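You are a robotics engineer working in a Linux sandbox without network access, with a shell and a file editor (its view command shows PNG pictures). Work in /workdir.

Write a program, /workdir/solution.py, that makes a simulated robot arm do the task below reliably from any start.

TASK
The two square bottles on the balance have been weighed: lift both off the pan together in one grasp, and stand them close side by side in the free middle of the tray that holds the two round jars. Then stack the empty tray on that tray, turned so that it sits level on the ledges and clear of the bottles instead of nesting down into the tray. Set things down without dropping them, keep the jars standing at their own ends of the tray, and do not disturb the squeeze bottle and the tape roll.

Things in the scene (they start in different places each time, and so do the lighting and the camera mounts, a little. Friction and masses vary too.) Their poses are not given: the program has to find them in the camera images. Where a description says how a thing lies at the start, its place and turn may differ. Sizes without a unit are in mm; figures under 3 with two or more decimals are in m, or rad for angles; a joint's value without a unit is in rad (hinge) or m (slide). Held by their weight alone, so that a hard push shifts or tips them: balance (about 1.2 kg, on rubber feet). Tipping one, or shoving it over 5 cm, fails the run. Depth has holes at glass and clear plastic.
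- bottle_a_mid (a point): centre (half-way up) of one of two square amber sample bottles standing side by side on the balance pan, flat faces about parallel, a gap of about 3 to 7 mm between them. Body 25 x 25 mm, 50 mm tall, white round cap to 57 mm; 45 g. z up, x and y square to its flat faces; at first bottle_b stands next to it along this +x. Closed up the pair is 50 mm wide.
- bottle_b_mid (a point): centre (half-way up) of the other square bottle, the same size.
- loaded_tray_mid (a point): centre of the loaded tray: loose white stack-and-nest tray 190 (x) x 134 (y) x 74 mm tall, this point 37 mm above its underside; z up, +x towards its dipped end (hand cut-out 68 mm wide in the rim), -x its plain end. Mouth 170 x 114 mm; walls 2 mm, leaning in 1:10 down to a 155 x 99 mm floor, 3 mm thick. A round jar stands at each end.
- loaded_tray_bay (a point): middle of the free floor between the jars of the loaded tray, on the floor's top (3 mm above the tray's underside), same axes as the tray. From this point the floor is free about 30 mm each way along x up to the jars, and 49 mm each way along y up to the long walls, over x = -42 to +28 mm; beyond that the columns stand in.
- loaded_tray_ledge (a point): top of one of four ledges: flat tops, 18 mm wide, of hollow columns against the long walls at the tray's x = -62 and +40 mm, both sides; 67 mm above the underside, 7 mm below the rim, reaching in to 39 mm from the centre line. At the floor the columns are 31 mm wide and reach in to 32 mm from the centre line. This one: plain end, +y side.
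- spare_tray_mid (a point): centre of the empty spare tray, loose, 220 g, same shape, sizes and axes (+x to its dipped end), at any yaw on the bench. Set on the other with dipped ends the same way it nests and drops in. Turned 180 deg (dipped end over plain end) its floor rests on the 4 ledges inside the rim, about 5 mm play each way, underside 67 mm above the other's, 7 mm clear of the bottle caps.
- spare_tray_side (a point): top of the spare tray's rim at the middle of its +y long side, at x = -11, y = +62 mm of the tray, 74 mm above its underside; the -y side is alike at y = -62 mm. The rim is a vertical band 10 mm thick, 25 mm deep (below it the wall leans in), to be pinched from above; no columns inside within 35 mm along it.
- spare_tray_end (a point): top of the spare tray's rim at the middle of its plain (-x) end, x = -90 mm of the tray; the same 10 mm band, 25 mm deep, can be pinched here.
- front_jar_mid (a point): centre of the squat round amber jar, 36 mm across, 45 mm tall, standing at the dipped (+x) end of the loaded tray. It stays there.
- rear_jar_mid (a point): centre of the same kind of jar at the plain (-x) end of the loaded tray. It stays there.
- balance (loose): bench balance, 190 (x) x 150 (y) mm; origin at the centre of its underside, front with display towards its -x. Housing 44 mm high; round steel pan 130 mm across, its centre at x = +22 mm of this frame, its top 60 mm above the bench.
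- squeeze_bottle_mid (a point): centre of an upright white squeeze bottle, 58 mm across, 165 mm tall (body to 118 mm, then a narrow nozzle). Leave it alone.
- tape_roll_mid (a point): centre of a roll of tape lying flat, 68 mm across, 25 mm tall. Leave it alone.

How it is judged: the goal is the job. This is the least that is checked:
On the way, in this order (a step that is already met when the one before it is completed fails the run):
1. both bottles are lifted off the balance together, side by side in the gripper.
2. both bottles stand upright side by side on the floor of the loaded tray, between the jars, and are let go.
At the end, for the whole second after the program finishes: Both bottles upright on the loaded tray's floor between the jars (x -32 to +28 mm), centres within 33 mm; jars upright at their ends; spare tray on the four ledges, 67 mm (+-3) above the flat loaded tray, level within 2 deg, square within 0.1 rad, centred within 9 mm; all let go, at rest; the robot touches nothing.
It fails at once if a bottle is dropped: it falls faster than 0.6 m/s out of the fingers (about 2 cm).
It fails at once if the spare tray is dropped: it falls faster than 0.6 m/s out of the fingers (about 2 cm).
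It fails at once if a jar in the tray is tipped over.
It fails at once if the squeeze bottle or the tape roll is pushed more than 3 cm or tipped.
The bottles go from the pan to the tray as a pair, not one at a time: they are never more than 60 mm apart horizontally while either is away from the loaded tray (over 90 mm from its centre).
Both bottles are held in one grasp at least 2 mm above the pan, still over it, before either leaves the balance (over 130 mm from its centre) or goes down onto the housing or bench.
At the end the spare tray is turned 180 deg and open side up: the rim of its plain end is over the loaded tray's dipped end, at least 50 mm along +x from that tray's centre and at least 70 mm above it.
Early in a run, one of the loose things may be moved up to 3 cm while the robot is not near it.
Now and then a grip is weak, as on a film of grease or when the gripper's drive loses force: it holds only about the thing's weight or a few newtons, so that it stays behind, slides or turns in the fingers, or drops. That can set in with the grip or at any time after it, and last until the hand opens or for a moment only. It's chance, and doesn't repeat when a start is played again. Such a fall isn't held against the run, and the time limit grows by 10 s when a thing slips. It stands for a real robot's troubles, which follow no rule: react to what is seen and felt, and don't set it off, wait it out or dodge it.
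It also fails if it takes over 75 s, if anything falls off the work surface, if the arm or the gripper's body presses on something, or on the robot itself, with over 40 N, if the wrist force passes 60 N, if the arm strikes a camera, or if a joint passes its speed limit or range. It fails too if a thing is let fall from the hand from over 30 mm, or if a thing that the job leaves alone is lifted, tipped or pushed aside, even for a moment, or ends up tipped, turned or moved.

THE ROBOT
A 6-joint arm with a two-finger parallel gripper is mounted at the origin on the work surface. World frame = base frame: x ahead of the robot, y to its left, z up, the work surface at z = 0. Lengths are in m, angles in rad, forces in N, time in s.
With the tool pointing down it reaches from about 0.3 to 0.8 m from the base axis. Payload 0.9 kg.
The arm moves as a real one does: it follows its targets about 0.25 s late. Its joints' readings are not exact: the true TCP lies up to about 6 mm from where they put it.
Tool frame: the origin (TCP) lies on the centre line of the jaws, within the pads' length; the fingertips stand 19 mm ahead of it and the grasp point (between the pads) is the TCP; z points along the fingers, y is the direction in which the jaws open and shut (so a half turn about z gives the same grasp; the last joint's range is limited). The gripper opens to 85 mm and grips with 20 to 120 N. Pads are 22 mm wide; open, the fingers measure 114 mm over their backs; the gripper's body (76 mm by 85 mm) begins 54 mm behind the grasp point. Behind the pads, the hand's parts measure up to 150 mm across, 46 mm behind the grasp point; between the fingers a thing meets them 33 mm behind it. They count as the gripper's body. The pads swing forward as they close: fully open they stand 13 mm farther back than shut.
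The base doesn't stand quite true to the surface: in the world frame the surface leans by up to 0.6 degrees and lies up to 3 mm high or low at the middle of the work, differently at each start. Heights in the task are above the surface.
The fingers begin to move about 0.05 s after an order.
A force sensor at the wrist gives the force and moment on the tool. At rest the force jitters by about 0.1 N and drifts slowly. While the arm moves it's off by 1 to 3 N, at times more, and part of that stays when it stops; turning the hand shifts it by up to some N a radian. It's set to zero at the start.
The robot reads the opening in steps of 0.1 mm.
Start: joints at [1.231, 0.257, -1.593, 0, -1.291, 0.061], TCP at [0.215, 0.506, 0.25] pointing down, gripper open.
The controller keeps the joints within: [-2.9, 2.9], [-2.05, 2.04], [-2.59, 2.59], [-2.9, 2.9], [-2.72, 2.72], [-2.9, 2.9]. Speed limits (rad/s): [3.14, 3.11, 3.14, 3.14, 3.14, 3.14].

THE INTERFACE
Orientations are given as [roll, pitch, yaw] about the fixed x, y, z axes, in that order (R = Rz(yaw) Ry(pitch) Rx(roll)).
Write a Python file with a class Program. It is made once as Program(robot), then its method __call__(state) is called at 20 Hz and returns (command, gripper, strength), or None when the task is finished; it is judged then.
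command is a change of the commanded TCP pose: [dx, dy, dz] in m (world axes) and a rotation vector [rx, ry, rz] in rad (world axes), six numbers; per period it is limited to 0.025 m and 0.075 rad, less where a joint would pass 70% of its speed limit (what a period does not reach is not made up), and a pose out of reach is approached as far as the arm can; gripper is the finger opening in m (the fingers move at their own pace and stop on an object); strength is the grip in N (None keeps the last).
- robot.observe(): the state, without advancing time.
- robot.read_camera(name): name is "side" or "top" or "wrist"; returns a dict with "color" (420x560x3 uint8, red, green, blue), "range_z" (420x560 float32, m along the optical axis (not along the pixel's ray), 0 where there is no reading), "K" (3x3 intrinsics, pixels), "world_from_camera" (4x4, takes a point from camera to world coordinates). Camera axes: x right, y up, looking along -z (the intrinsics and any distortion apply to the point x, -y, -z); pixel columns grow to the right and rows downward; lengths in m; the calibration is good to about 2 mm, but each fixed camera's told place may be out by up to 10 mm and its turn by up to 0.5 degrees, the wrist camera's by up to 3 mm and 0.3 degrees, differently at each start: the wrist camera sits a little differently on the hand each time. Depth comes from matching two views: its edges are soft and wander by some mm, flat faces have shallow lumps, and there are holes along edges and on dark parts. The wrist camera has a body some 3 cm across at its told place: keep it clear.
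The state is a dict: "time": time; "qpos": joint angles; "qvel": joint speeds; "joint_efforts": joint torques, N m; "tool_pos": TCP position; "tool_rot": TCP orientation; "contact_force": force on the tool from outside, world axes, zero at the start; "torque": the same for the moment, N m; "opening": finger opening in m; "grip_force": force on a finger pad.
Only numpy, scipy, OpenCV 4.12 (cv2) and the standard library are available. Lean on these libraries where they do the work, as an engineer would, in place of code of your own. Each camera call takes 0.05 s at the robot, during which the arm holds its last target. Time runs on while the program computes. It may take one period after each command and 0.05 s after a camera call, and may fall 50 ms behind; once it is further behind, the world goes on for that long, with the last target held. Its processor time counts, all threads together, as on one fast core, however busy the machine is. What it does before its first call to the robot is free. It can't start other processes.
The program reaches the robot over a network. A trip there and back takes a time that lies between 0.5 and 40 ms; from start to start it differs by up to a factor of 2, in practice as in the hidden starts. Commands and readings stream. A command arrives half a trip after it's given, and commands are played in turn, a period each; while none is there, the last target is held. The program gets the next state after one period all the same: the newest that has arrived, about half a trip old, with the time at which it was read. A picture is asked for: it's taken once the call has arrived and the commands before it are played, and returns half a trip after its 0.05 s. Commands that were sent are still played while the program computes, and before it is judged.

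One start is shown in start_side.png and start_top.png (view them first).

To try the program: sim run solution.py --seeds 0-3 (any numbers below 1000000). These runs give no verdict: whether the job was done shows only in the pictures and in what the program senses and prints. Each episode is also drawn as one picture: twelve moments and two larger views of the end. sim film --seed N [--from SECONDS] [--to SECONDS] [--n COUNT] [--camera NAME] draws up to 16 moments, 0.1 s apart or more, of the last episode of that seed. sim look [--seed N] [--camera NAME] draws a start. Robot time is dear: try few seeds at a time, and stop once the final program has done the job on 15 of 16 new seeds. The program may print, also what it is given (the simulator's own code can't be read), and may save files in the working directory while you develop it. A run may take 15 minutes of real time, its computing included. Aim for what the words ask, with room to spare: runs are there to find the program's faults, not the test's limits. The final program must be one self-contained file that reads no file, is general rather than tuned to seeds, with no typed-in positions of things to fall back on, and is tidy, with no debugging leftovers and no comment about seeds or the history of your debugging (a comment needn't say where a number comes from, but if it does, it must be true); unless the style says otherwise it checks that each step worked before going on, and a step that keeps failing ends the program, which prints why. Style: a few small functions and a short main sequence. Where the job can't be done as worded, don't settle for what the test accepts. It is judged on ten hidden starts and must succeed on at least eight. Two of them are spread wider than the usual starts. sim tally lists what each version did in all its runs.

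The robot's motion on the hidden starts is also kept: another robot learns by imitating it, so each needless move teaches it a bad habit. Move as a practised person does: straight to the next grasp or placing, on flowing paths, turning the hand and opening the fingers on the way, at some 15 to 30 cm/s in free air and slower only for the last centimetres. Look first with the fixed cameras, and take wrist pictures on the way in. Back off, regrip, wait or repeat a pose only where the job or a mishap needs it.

View /workdir/start_side.png

View /workdir/start_top.png

```bash
cd /workdir; ls -la; sim --help; sim run --help; sim look --help; sim film --help; nproc; python3 -V
```

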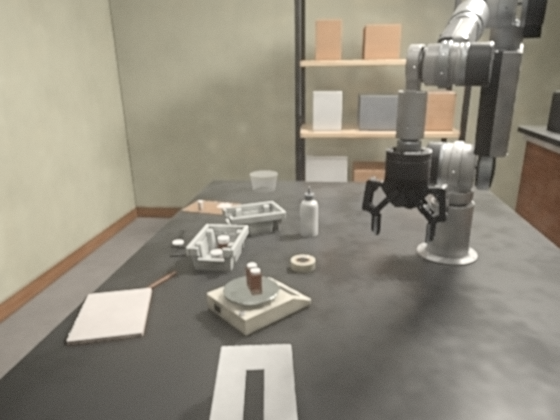

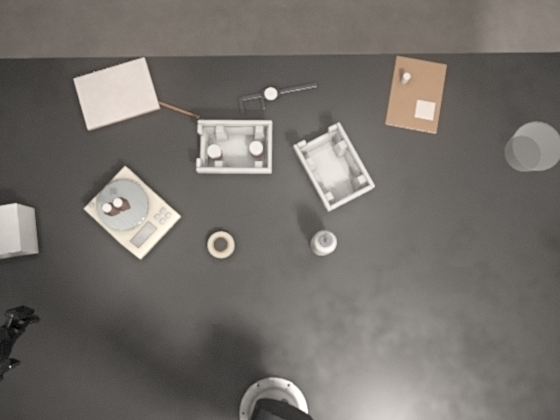

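```text
total 560
drwxr-xr-x  3 agent agent   4096 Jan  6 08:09 .
drwxr-xr-x 23 root  root    4096 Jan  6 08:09 ..
drwxr-xr-x  2 agent agent   4096 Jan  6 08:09 pics
-rw-r--r--  1 agent agent 281021 Jan  1  1970 start_side.png
-rw-r--r--  1 agent agent 277503 Jan  1  1970 start_top.png
usage: sim [-h] {run,look,film,tally} ...

positional arguments:
  {run,look,film,tally}

options:
  -h, --help            show this help message and exit
usage: sim run [-h] [--seeds SEEDS] [--film] program

positional arguments:
  program

options:
  -h, --help     show this help message and exit
  --seeds SEEDS
  --film
usage: sim look [-h] [--seed SEED] [--camera CAMERA]

options:
  -h, --help       show this help message and exit
  --seed SEED
  --camera CAMERA
usage: sim film [-h] [--seed SEED] [--from START] [--to STOP] [--n N]
                [--camera CAMERA]

options:
  -h, --help       show this help message and exit
  --seed SEED
  --from START
  --to STOP
  --n N
  --camera CAMERA
4
Python 3.13.15
```

```bash
cd /workdir; ls pics; for s in 1 2 3; do sim look --seed $s --camera top; done; sim look --seed 1 --camera wrist; sim tally; pip list 2>/dev/null
```

```text
picture: /workdir/pics/look_1.png
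picture: /workdir/pics/look_2.png
picture: /workdir/pics/look_3.png
picture: /workdir/pics/look_4.png
no runs yet
```

```bash
cd /workdir; python3 -c "
import cv2,numpy as np, scipy
print(scipy.__version__, np.__version__)
a=[cv2.imread(f'pics/look_{i}.png') for i in range(1,5)]
print([x.shape for x in a])
cv2.imwrite('m.png',np.vstack([np.hstack(a[:2]),np.hstack(a[2:])]))
"; python3 -c "import matplotlib"
```

View /workdir/m.png

```text
1.16.1 2.3.5
[(420, 560, 3), (420, 560, 3), (420, 560, 3), (420, 560, 3)]
Traceback (most recent call last):
  File "<string>", line 1, in <module>
    import matplotlib
ModuleNotFoundError: No module named 'matplotlib'
```

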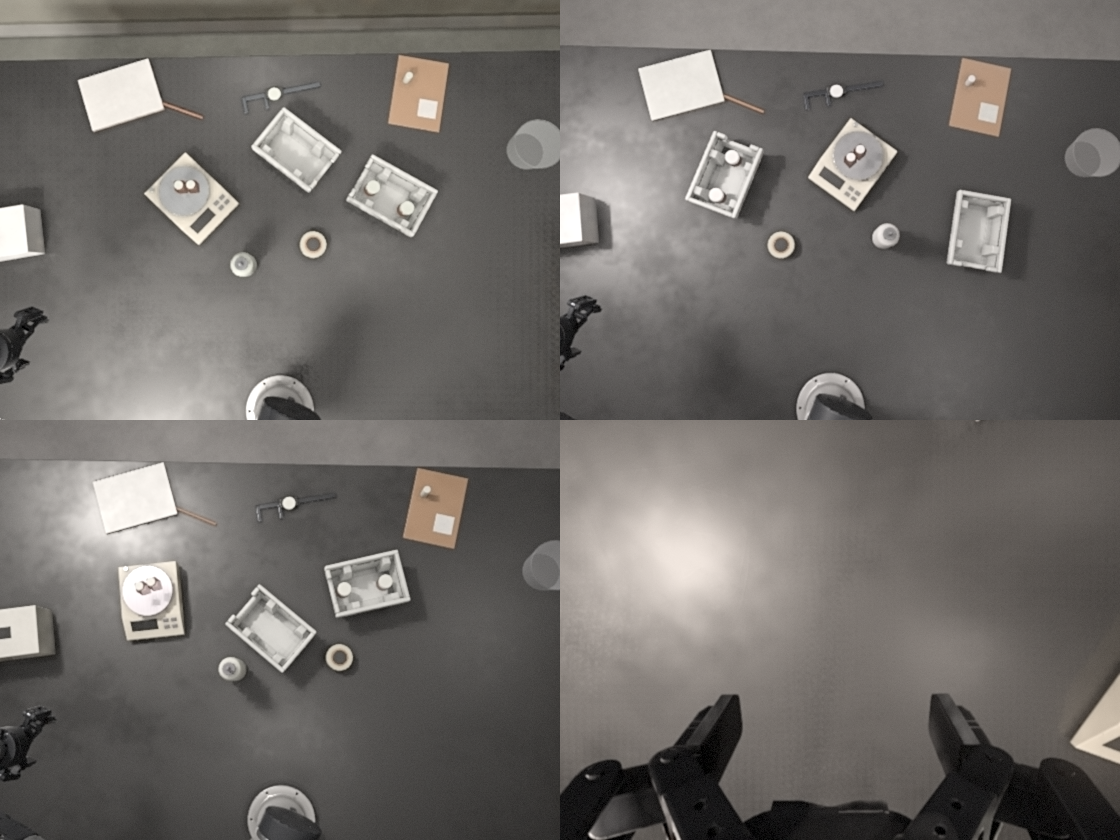

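```bash
cd /workdir; mkdir -p data; cat > probe0.py <<'E'
import numpy as np, pickle, time, os
class Program:
    def __init__(s, robot):
        s.r=robot
    def __call__(s, st):
        d={n:s.r.read_camera(n) for n in ('top','side','wrist')}
        d['state']=st
        k=len([f for f in os.listdir('/workdir/data') if f.startswith('s')])
        pickle.dump(d,open(f'/workdir/data/s{k}.pkl','wb'))
        print(k,st)
        for n in ('top','side','wrist'): print(n,list(d[n].keys()),d[n]['K'],d[n]['world_from_camera'])
        return None
E
sim run probe0.py --seeds 0; ls data
```

```text
seed 0: ran (1.47 s)
  peaks (forces smoothed over 0.04 s; joint_speed as a share of its limit): {'wrist_N': 0.02, 'joint_speed': 0.0}
  printed:
    0 {'time': 0.0, 'qpos': array([ 1.23059595e+00,  2.57657000e-01, -1.59395969e+00,  7.09884538e-05,
           -1.29109665e+00,  6.05875294e-02]), 'qvel': array([ 0.00023868, -0.00028434, -0.00067071, -0.0002692 ,  0.00026091,
           -0.00034864]), 'joint_efforts': array([-2.06304521e-02, -2.65091285e+01,  1.28165762e+01, -5.83943009e-01,
           -2.48480124e-02,  3.02959106e-03]), 'tool_pos': array([0.21446729, 0.50616591, 0.24973992]), 'tool_rot': array([-3.14159243e+00,  1.12275356e-03,  1.16998879e+00]), 'contact_force': array([0., 0., 0.]), 'torque': array([-6.61931944e-05, -9.31359392e-04,  5.63388982e-04]), 'grip_force': 0.0, 'opening': 0.085442}
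    top ['color', 'range_z', 'K', 'world_from_camera'] [[466.97989737   0.         283.1571833 ]
     [  0.         466.97989737 215.8771802 ]
     [  0.           0.           1.        ]] [[-0.01018103  0.99359258 -0.11256166  0.35816282]
     [-0.99994063 -0.01055342 -0.00271302 -0.02838628]
     [-0.00388355  0.11252736  0.99364104  1.21828269]
     [ 0.          0.          0.          1.        ]]
    side ['color', 'range_z', 'K', 'world_from_camera'] [[440.51103552   0.         285.3842776 ]
     [  0.         440.51103552 217.08038502]
     [  0.           0.           1.        ]] [[-0.99412719  0.0553325  -0.09300244  0.36097389]
     [-0.10616291 -0.33196157  0.93729982  1.24997889]
     [ 0.02098991  0.94166864  0.33588628  0.53072877]
     [ 0.          0.          0.          1.        ]]
    wrist ['color', 'range_z', 'K', 'world_from_camera'] [[325.43559862   0.         283.2896894 ]
     [  0.         325.43559862 208.95679356]
     [  0.           0.           1.        ]] [[ 9.21084771e-01  3.69514056e-01  1.22728181e-01  2.47629668e-01]
     [-3.89361729e-01  8.74565066e-01  2.89021433e-01  5.79978422e-01]
     [-5.36297349e-04 -3.13998898e-01  9.49423196e-01  3.72745897e-01]
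     [ 0.00000000e+00  0.00000000e+00  0.00000000e+00  1.00000000e+00]]
1 run
s0.pkl
```

```bash
cd /workdir; sim run probe0.py --seeds 1-7 | grep seed; cat > viz.py <<'E'
import numpy as np, cv2, pickle
def cloud(c):
    z=c['range_z'];K=c['K'];T=c['world_from_camera']
    v,u=np.indices(z.shape)
    p=np.stack([(u-K[0,2])/K[0,0]*z,-(v-K[1,2])/K[1,1]*z,-z],-1)
    P=p@T[:3,:3].T+T[:3,3]; P[z<=0]=np.nan
    return P
def hm(P,lo=-0.01,hi=0.1):
    h=np.nan_to_num((P[...,2]-lo)/(hi-lo)); im=cv2.applyColorMap((np.clip(h,0,1)*255).astype(np.uint8),cv2.COLORMAP_TURBO); im[np.isnan(P[...,2])]=0
    return im
E
python3 -c "
from viz import *
d=pickle.load(open('data/s0.pkl','rb'))
c=d['top'];P=cloud(c)
sl=np.s_[80:290,70:400]
a=cv2.resize(c['color'][sl][...,::-1],None,fx=4,fy=4,interpolation=cv2.INTER_CUBIC)
b=cv2.resize(hm(P)[sl],None,fx=4,fy=4,interpolation=cv2.INTER_NEAREST)
cv2.imwrite('m.png',np.vstack([a,b]))
cv2.imwrite('m2.png',np.vstack([np.hstack([d[n]['color'][...,::-1],hm(cloud(d[n]),*r)]) for n,r in (('top',(-.02,.02)),('side',(-.01,.1)),('wrist',(-.01,.01)))]))
"
```

View /workdir/m.png

View /workdir/m2.png

```text
seed 1: ran (1.47 s)
seed 2: ran (1.47 s)
seed 3: ran (1.47 s)
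seed 4: ran (1.47 s)
seed 5: ran (1.47 s)
seed 6: ran (1.47 s)
seed 7: ran (1.47 s)
```

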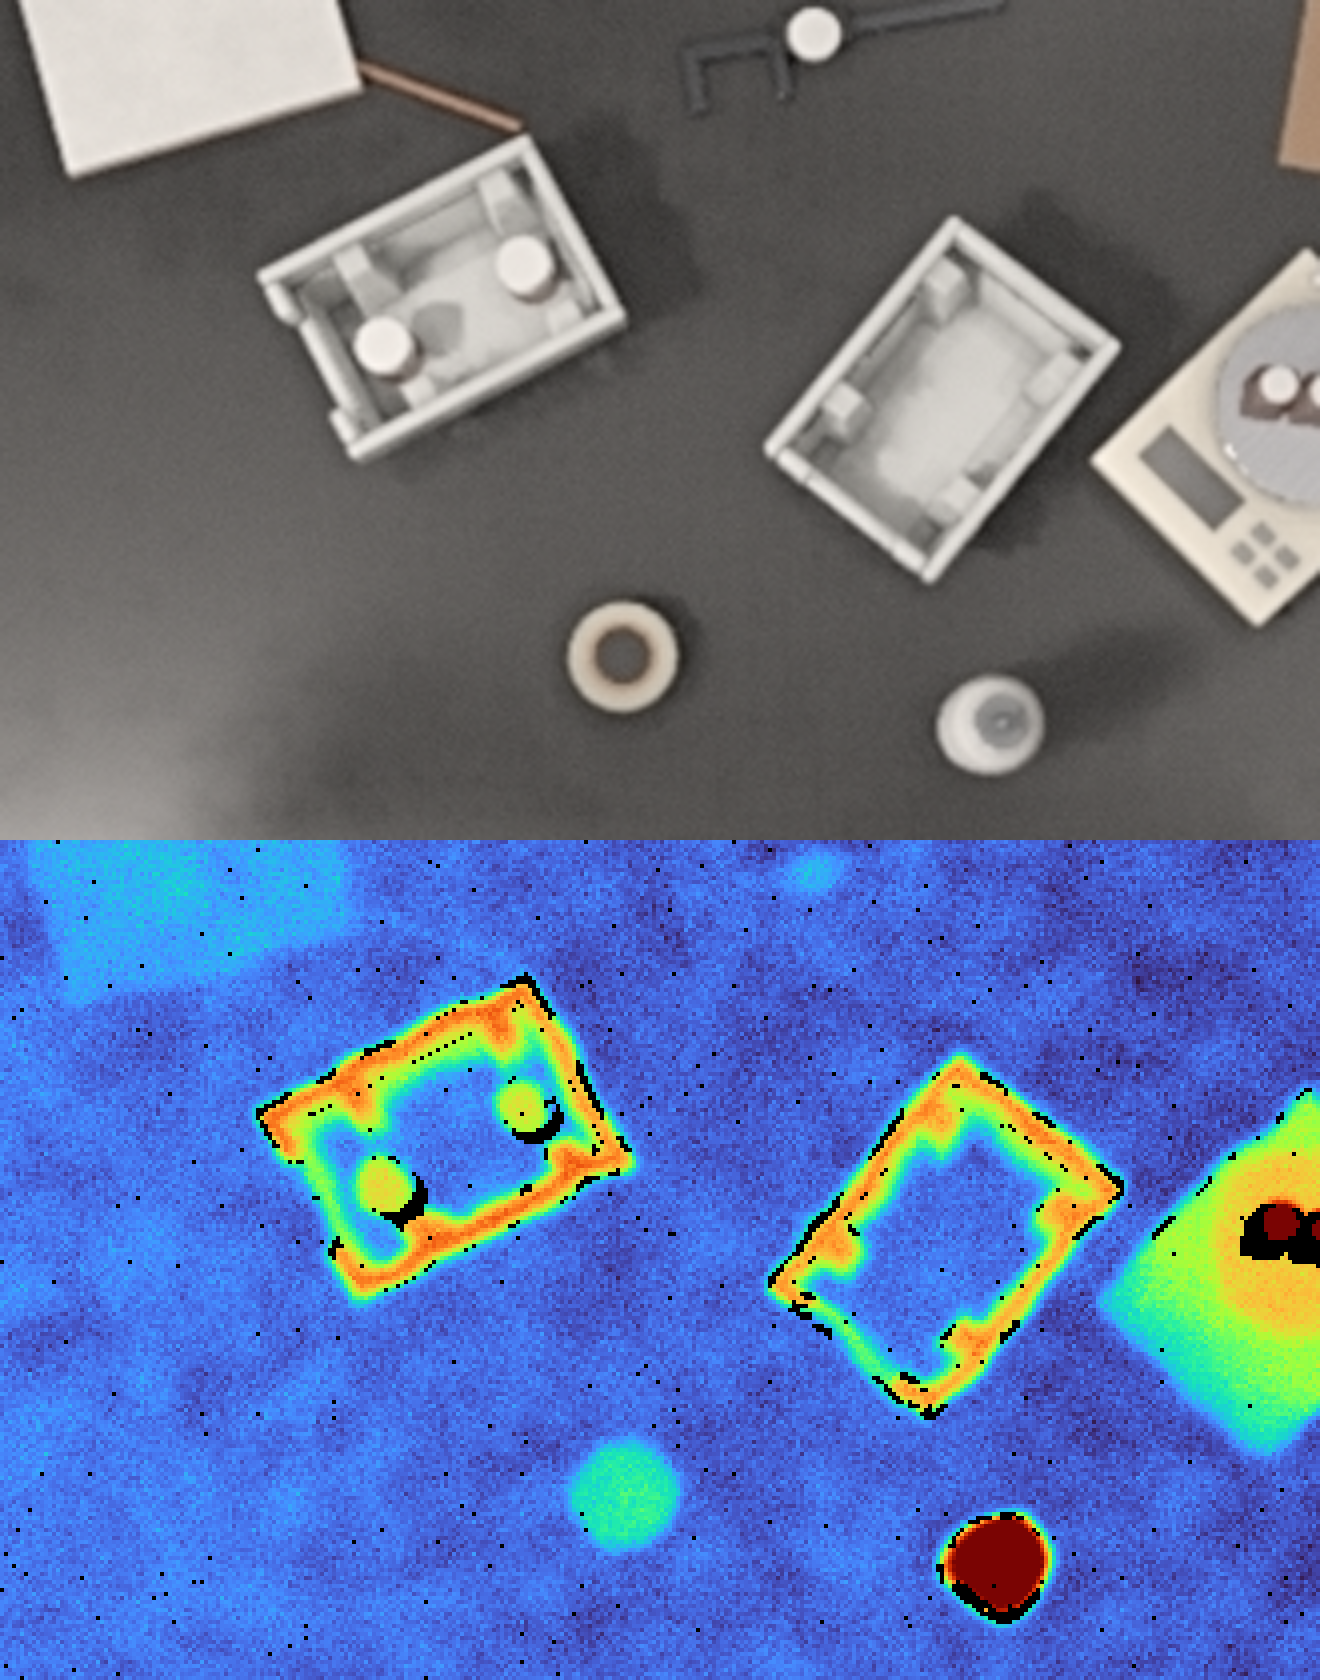

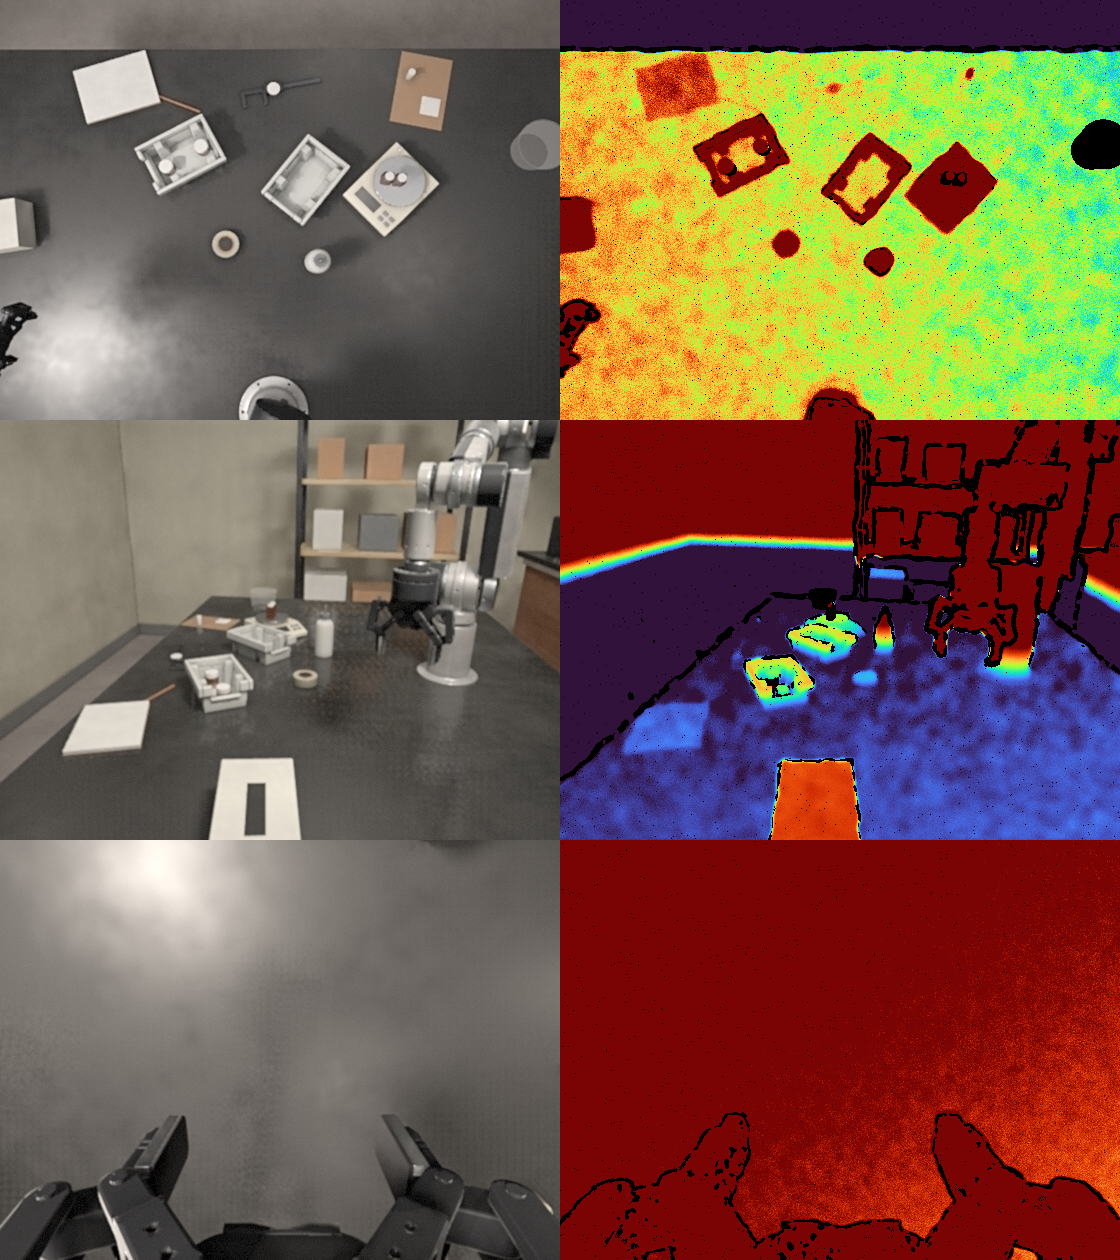

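```bash
cd /workdir; cat > t1.py <<'E'
from viz import *
import time
ims=[]
for k in range(8):
    d=pickle.load(open(f'data/s{k}.pkl','rb'))
    P=cloud(d['top'])
    p=P[::4,::4].reshape(-1,3); p=p[np.isfinite(p[:,2])&(abs(p[:,2])<.03)]
    A=np.c_[p[:,:2],np.ones(len(p))]; m=np.ones(len(p),bool)
    for t in (.01,.006,.004,.004):
        c=np.linalg.lstsq(A[m],p[m,2],rcond=None)[0]; m=abs(A@c-p[:,2])<t
    W=cloud(d['wrist'])[:250].reshape(-1,3); W=W[np.isfinite(W[:,2])]
    Aw=np.c_[W[:,:2]-W[:,:2].mean(0),np.ones(len(W))]
    cw=np.linalg.lstsq(Aw,W[:,2],rcond=None)[0]
    print(k,c.round(4),'wrist',cw.round(4),(Aw@cw-W[:,2]).std().round(4), d['state']['tool_pos'].round(4), d['state']['qpos'].round(3), d['wrist']['K'][[0,0,1],[0,2,2]].round(1))
    from scipy.spatial.transform import Rotation as R
    T=np.eye(4);T[:3,:3]=R.from_euler('xyz',d['state']['tool_rot']).as_matrix();T[:3,3]=d['state']['tool_pos']
    M=np.linalg.inv(T)@d['wrist']['world_from_camera']; print('   ',M[:3,3].round(4),R.from_matrix(M[:3,:3]).as_euler('xyz').round(4))
    Q=P.reshape(-1,3);Q=Q[np.isfinite(Q[:,2])];h=Q[:,2]-Q[:,:2]@c[:2]-c[2]
    g=.003;H=np.zeros((220,400),np.float32)
    i=((0.9-Q[:,0])/g).astype(int);j=((.6-Q[:,1])/g).astype(int);ok=(i>=0)&(i<220)&(j>=0)&(j<400)
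    np.maximum.at(H,(i[ok],j[ok]),h[ok].astype(np.float32))
    ims.append(cv2.resize(cv2.applyColorMap((np.clip(H/.13,0,1)*255).astype(np.uint8),cv2.COLORMAP_TURBO),None,fx=2,fy=2,interpolation=0))
cv2.imwrite('m.png',np.vstack([np.hstack(ims[i:i+2]) for i in range(0,8,2)]))
E
python3 t1.py
```

View /workdir/m.png

```text
0 [-0.0015  0.0074  0.0036] wrist [-0.0033  0.0121  0.012 ] 0.0008 [0.2145 0.5062 0.2497] [ 1.231  0.258 -1.594  0.    -1.291  0.061] [325.4 283.3 209. ]
    [ 0.0808  0.0017 -0.1231] [ 2.8233e+00 -5.0000e-04  1.5699e+00]
1 [ 0.0086 -0.0025 -0.0069] wrist [ 0.0114 -0.0025  0.0015] 0.0043 [0.2145 0.5062 0.2497] [ 1.231  0.258 -1.594  0.    -1.291  0.061] [325.4 283.3 209. ]
    [ 0.0808  0.0017 -0.1231] [ 2.8233e+00 -5.0000e-04  1.5699e+00]
2 [0.0054 0.0086 0.0034] wrist [0.0052 0.012  0.0041] 0.0008 [0.2145 0.5062 0.2497] [ 1.231  0.258 -1.594  0.    -1.291  0.061] [325.4 283.3 209. ]
    [ 0.0808  0.0017 -0.1231] [ 2.8233e+00 -5.0000e-04  1.5699e+00]
3 [-0.0103  0.0073  0.0013] wrist [-0.0089  0.0044  0.0045] 0.0008 [0.2145 0.5062 0.2497] [ 1.231  0.258 -1.594  0.    -1.291  0.061] [325.4 283.3 209. ]
    [ 0.0808  0.0017 -0.1231] [ 2.8233e+00 -5.0000e-04  1.5699e+00]
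4 [-0.009  -0.0014 -0.0003] wrist [-0.0066  0.003   0.0037] 0.0008 [0.2145 0.5062 0.2497] [ 1.231  0.258 -1.594  0.    -1.291  0.061] [325.4 283.3 209. ]
    [ 0.0808  0.0017 -0.1231] [ 2.8233e+00 -5.0000e-04  1.5699e+00]
5 [-0.0008  0.0092 -0.0033] wrist [ 0.0127 -0.031   0.007 ] 0.0131 [0.2145 0.5062 0.2497] [ 1.231  0.258 -1.594  0.    -1.291  0.061] [325.4 283.3 209. ]
    [ 0.0808  0.0017 -0.1231] [ 2.8233e+00 -5.0000e-04  1.5699e+00]
6 [-0.0056 -0.0046  0.0077] wrist [-0.0083  0.0066  0.0083] 0.0008 [0.2145 0.5062 0.2497] [ 1.231  0.258 -1.594  0.    -1.291  0.061] [325.4 283.3 209. ]
    [ 0.0808  0.0017 -0.1231] [ 2.8233e+00 -5.0000e-04  1.5699e+00]
7 [ 0.0108  0.0075 -0.0031] wrist [ 0.0093 -0.0148  0.0075] 0.0091 [0.2145 0.5062 0.2497] [ 1.231  0.258 -1.594  0.    -1.291  0.061] [325.4 283.3 209. ]
    [ 0.0808  0.0017 -0.1231] [ 2.8233e+00 -5.0000e-04  1.5699e+00]
```

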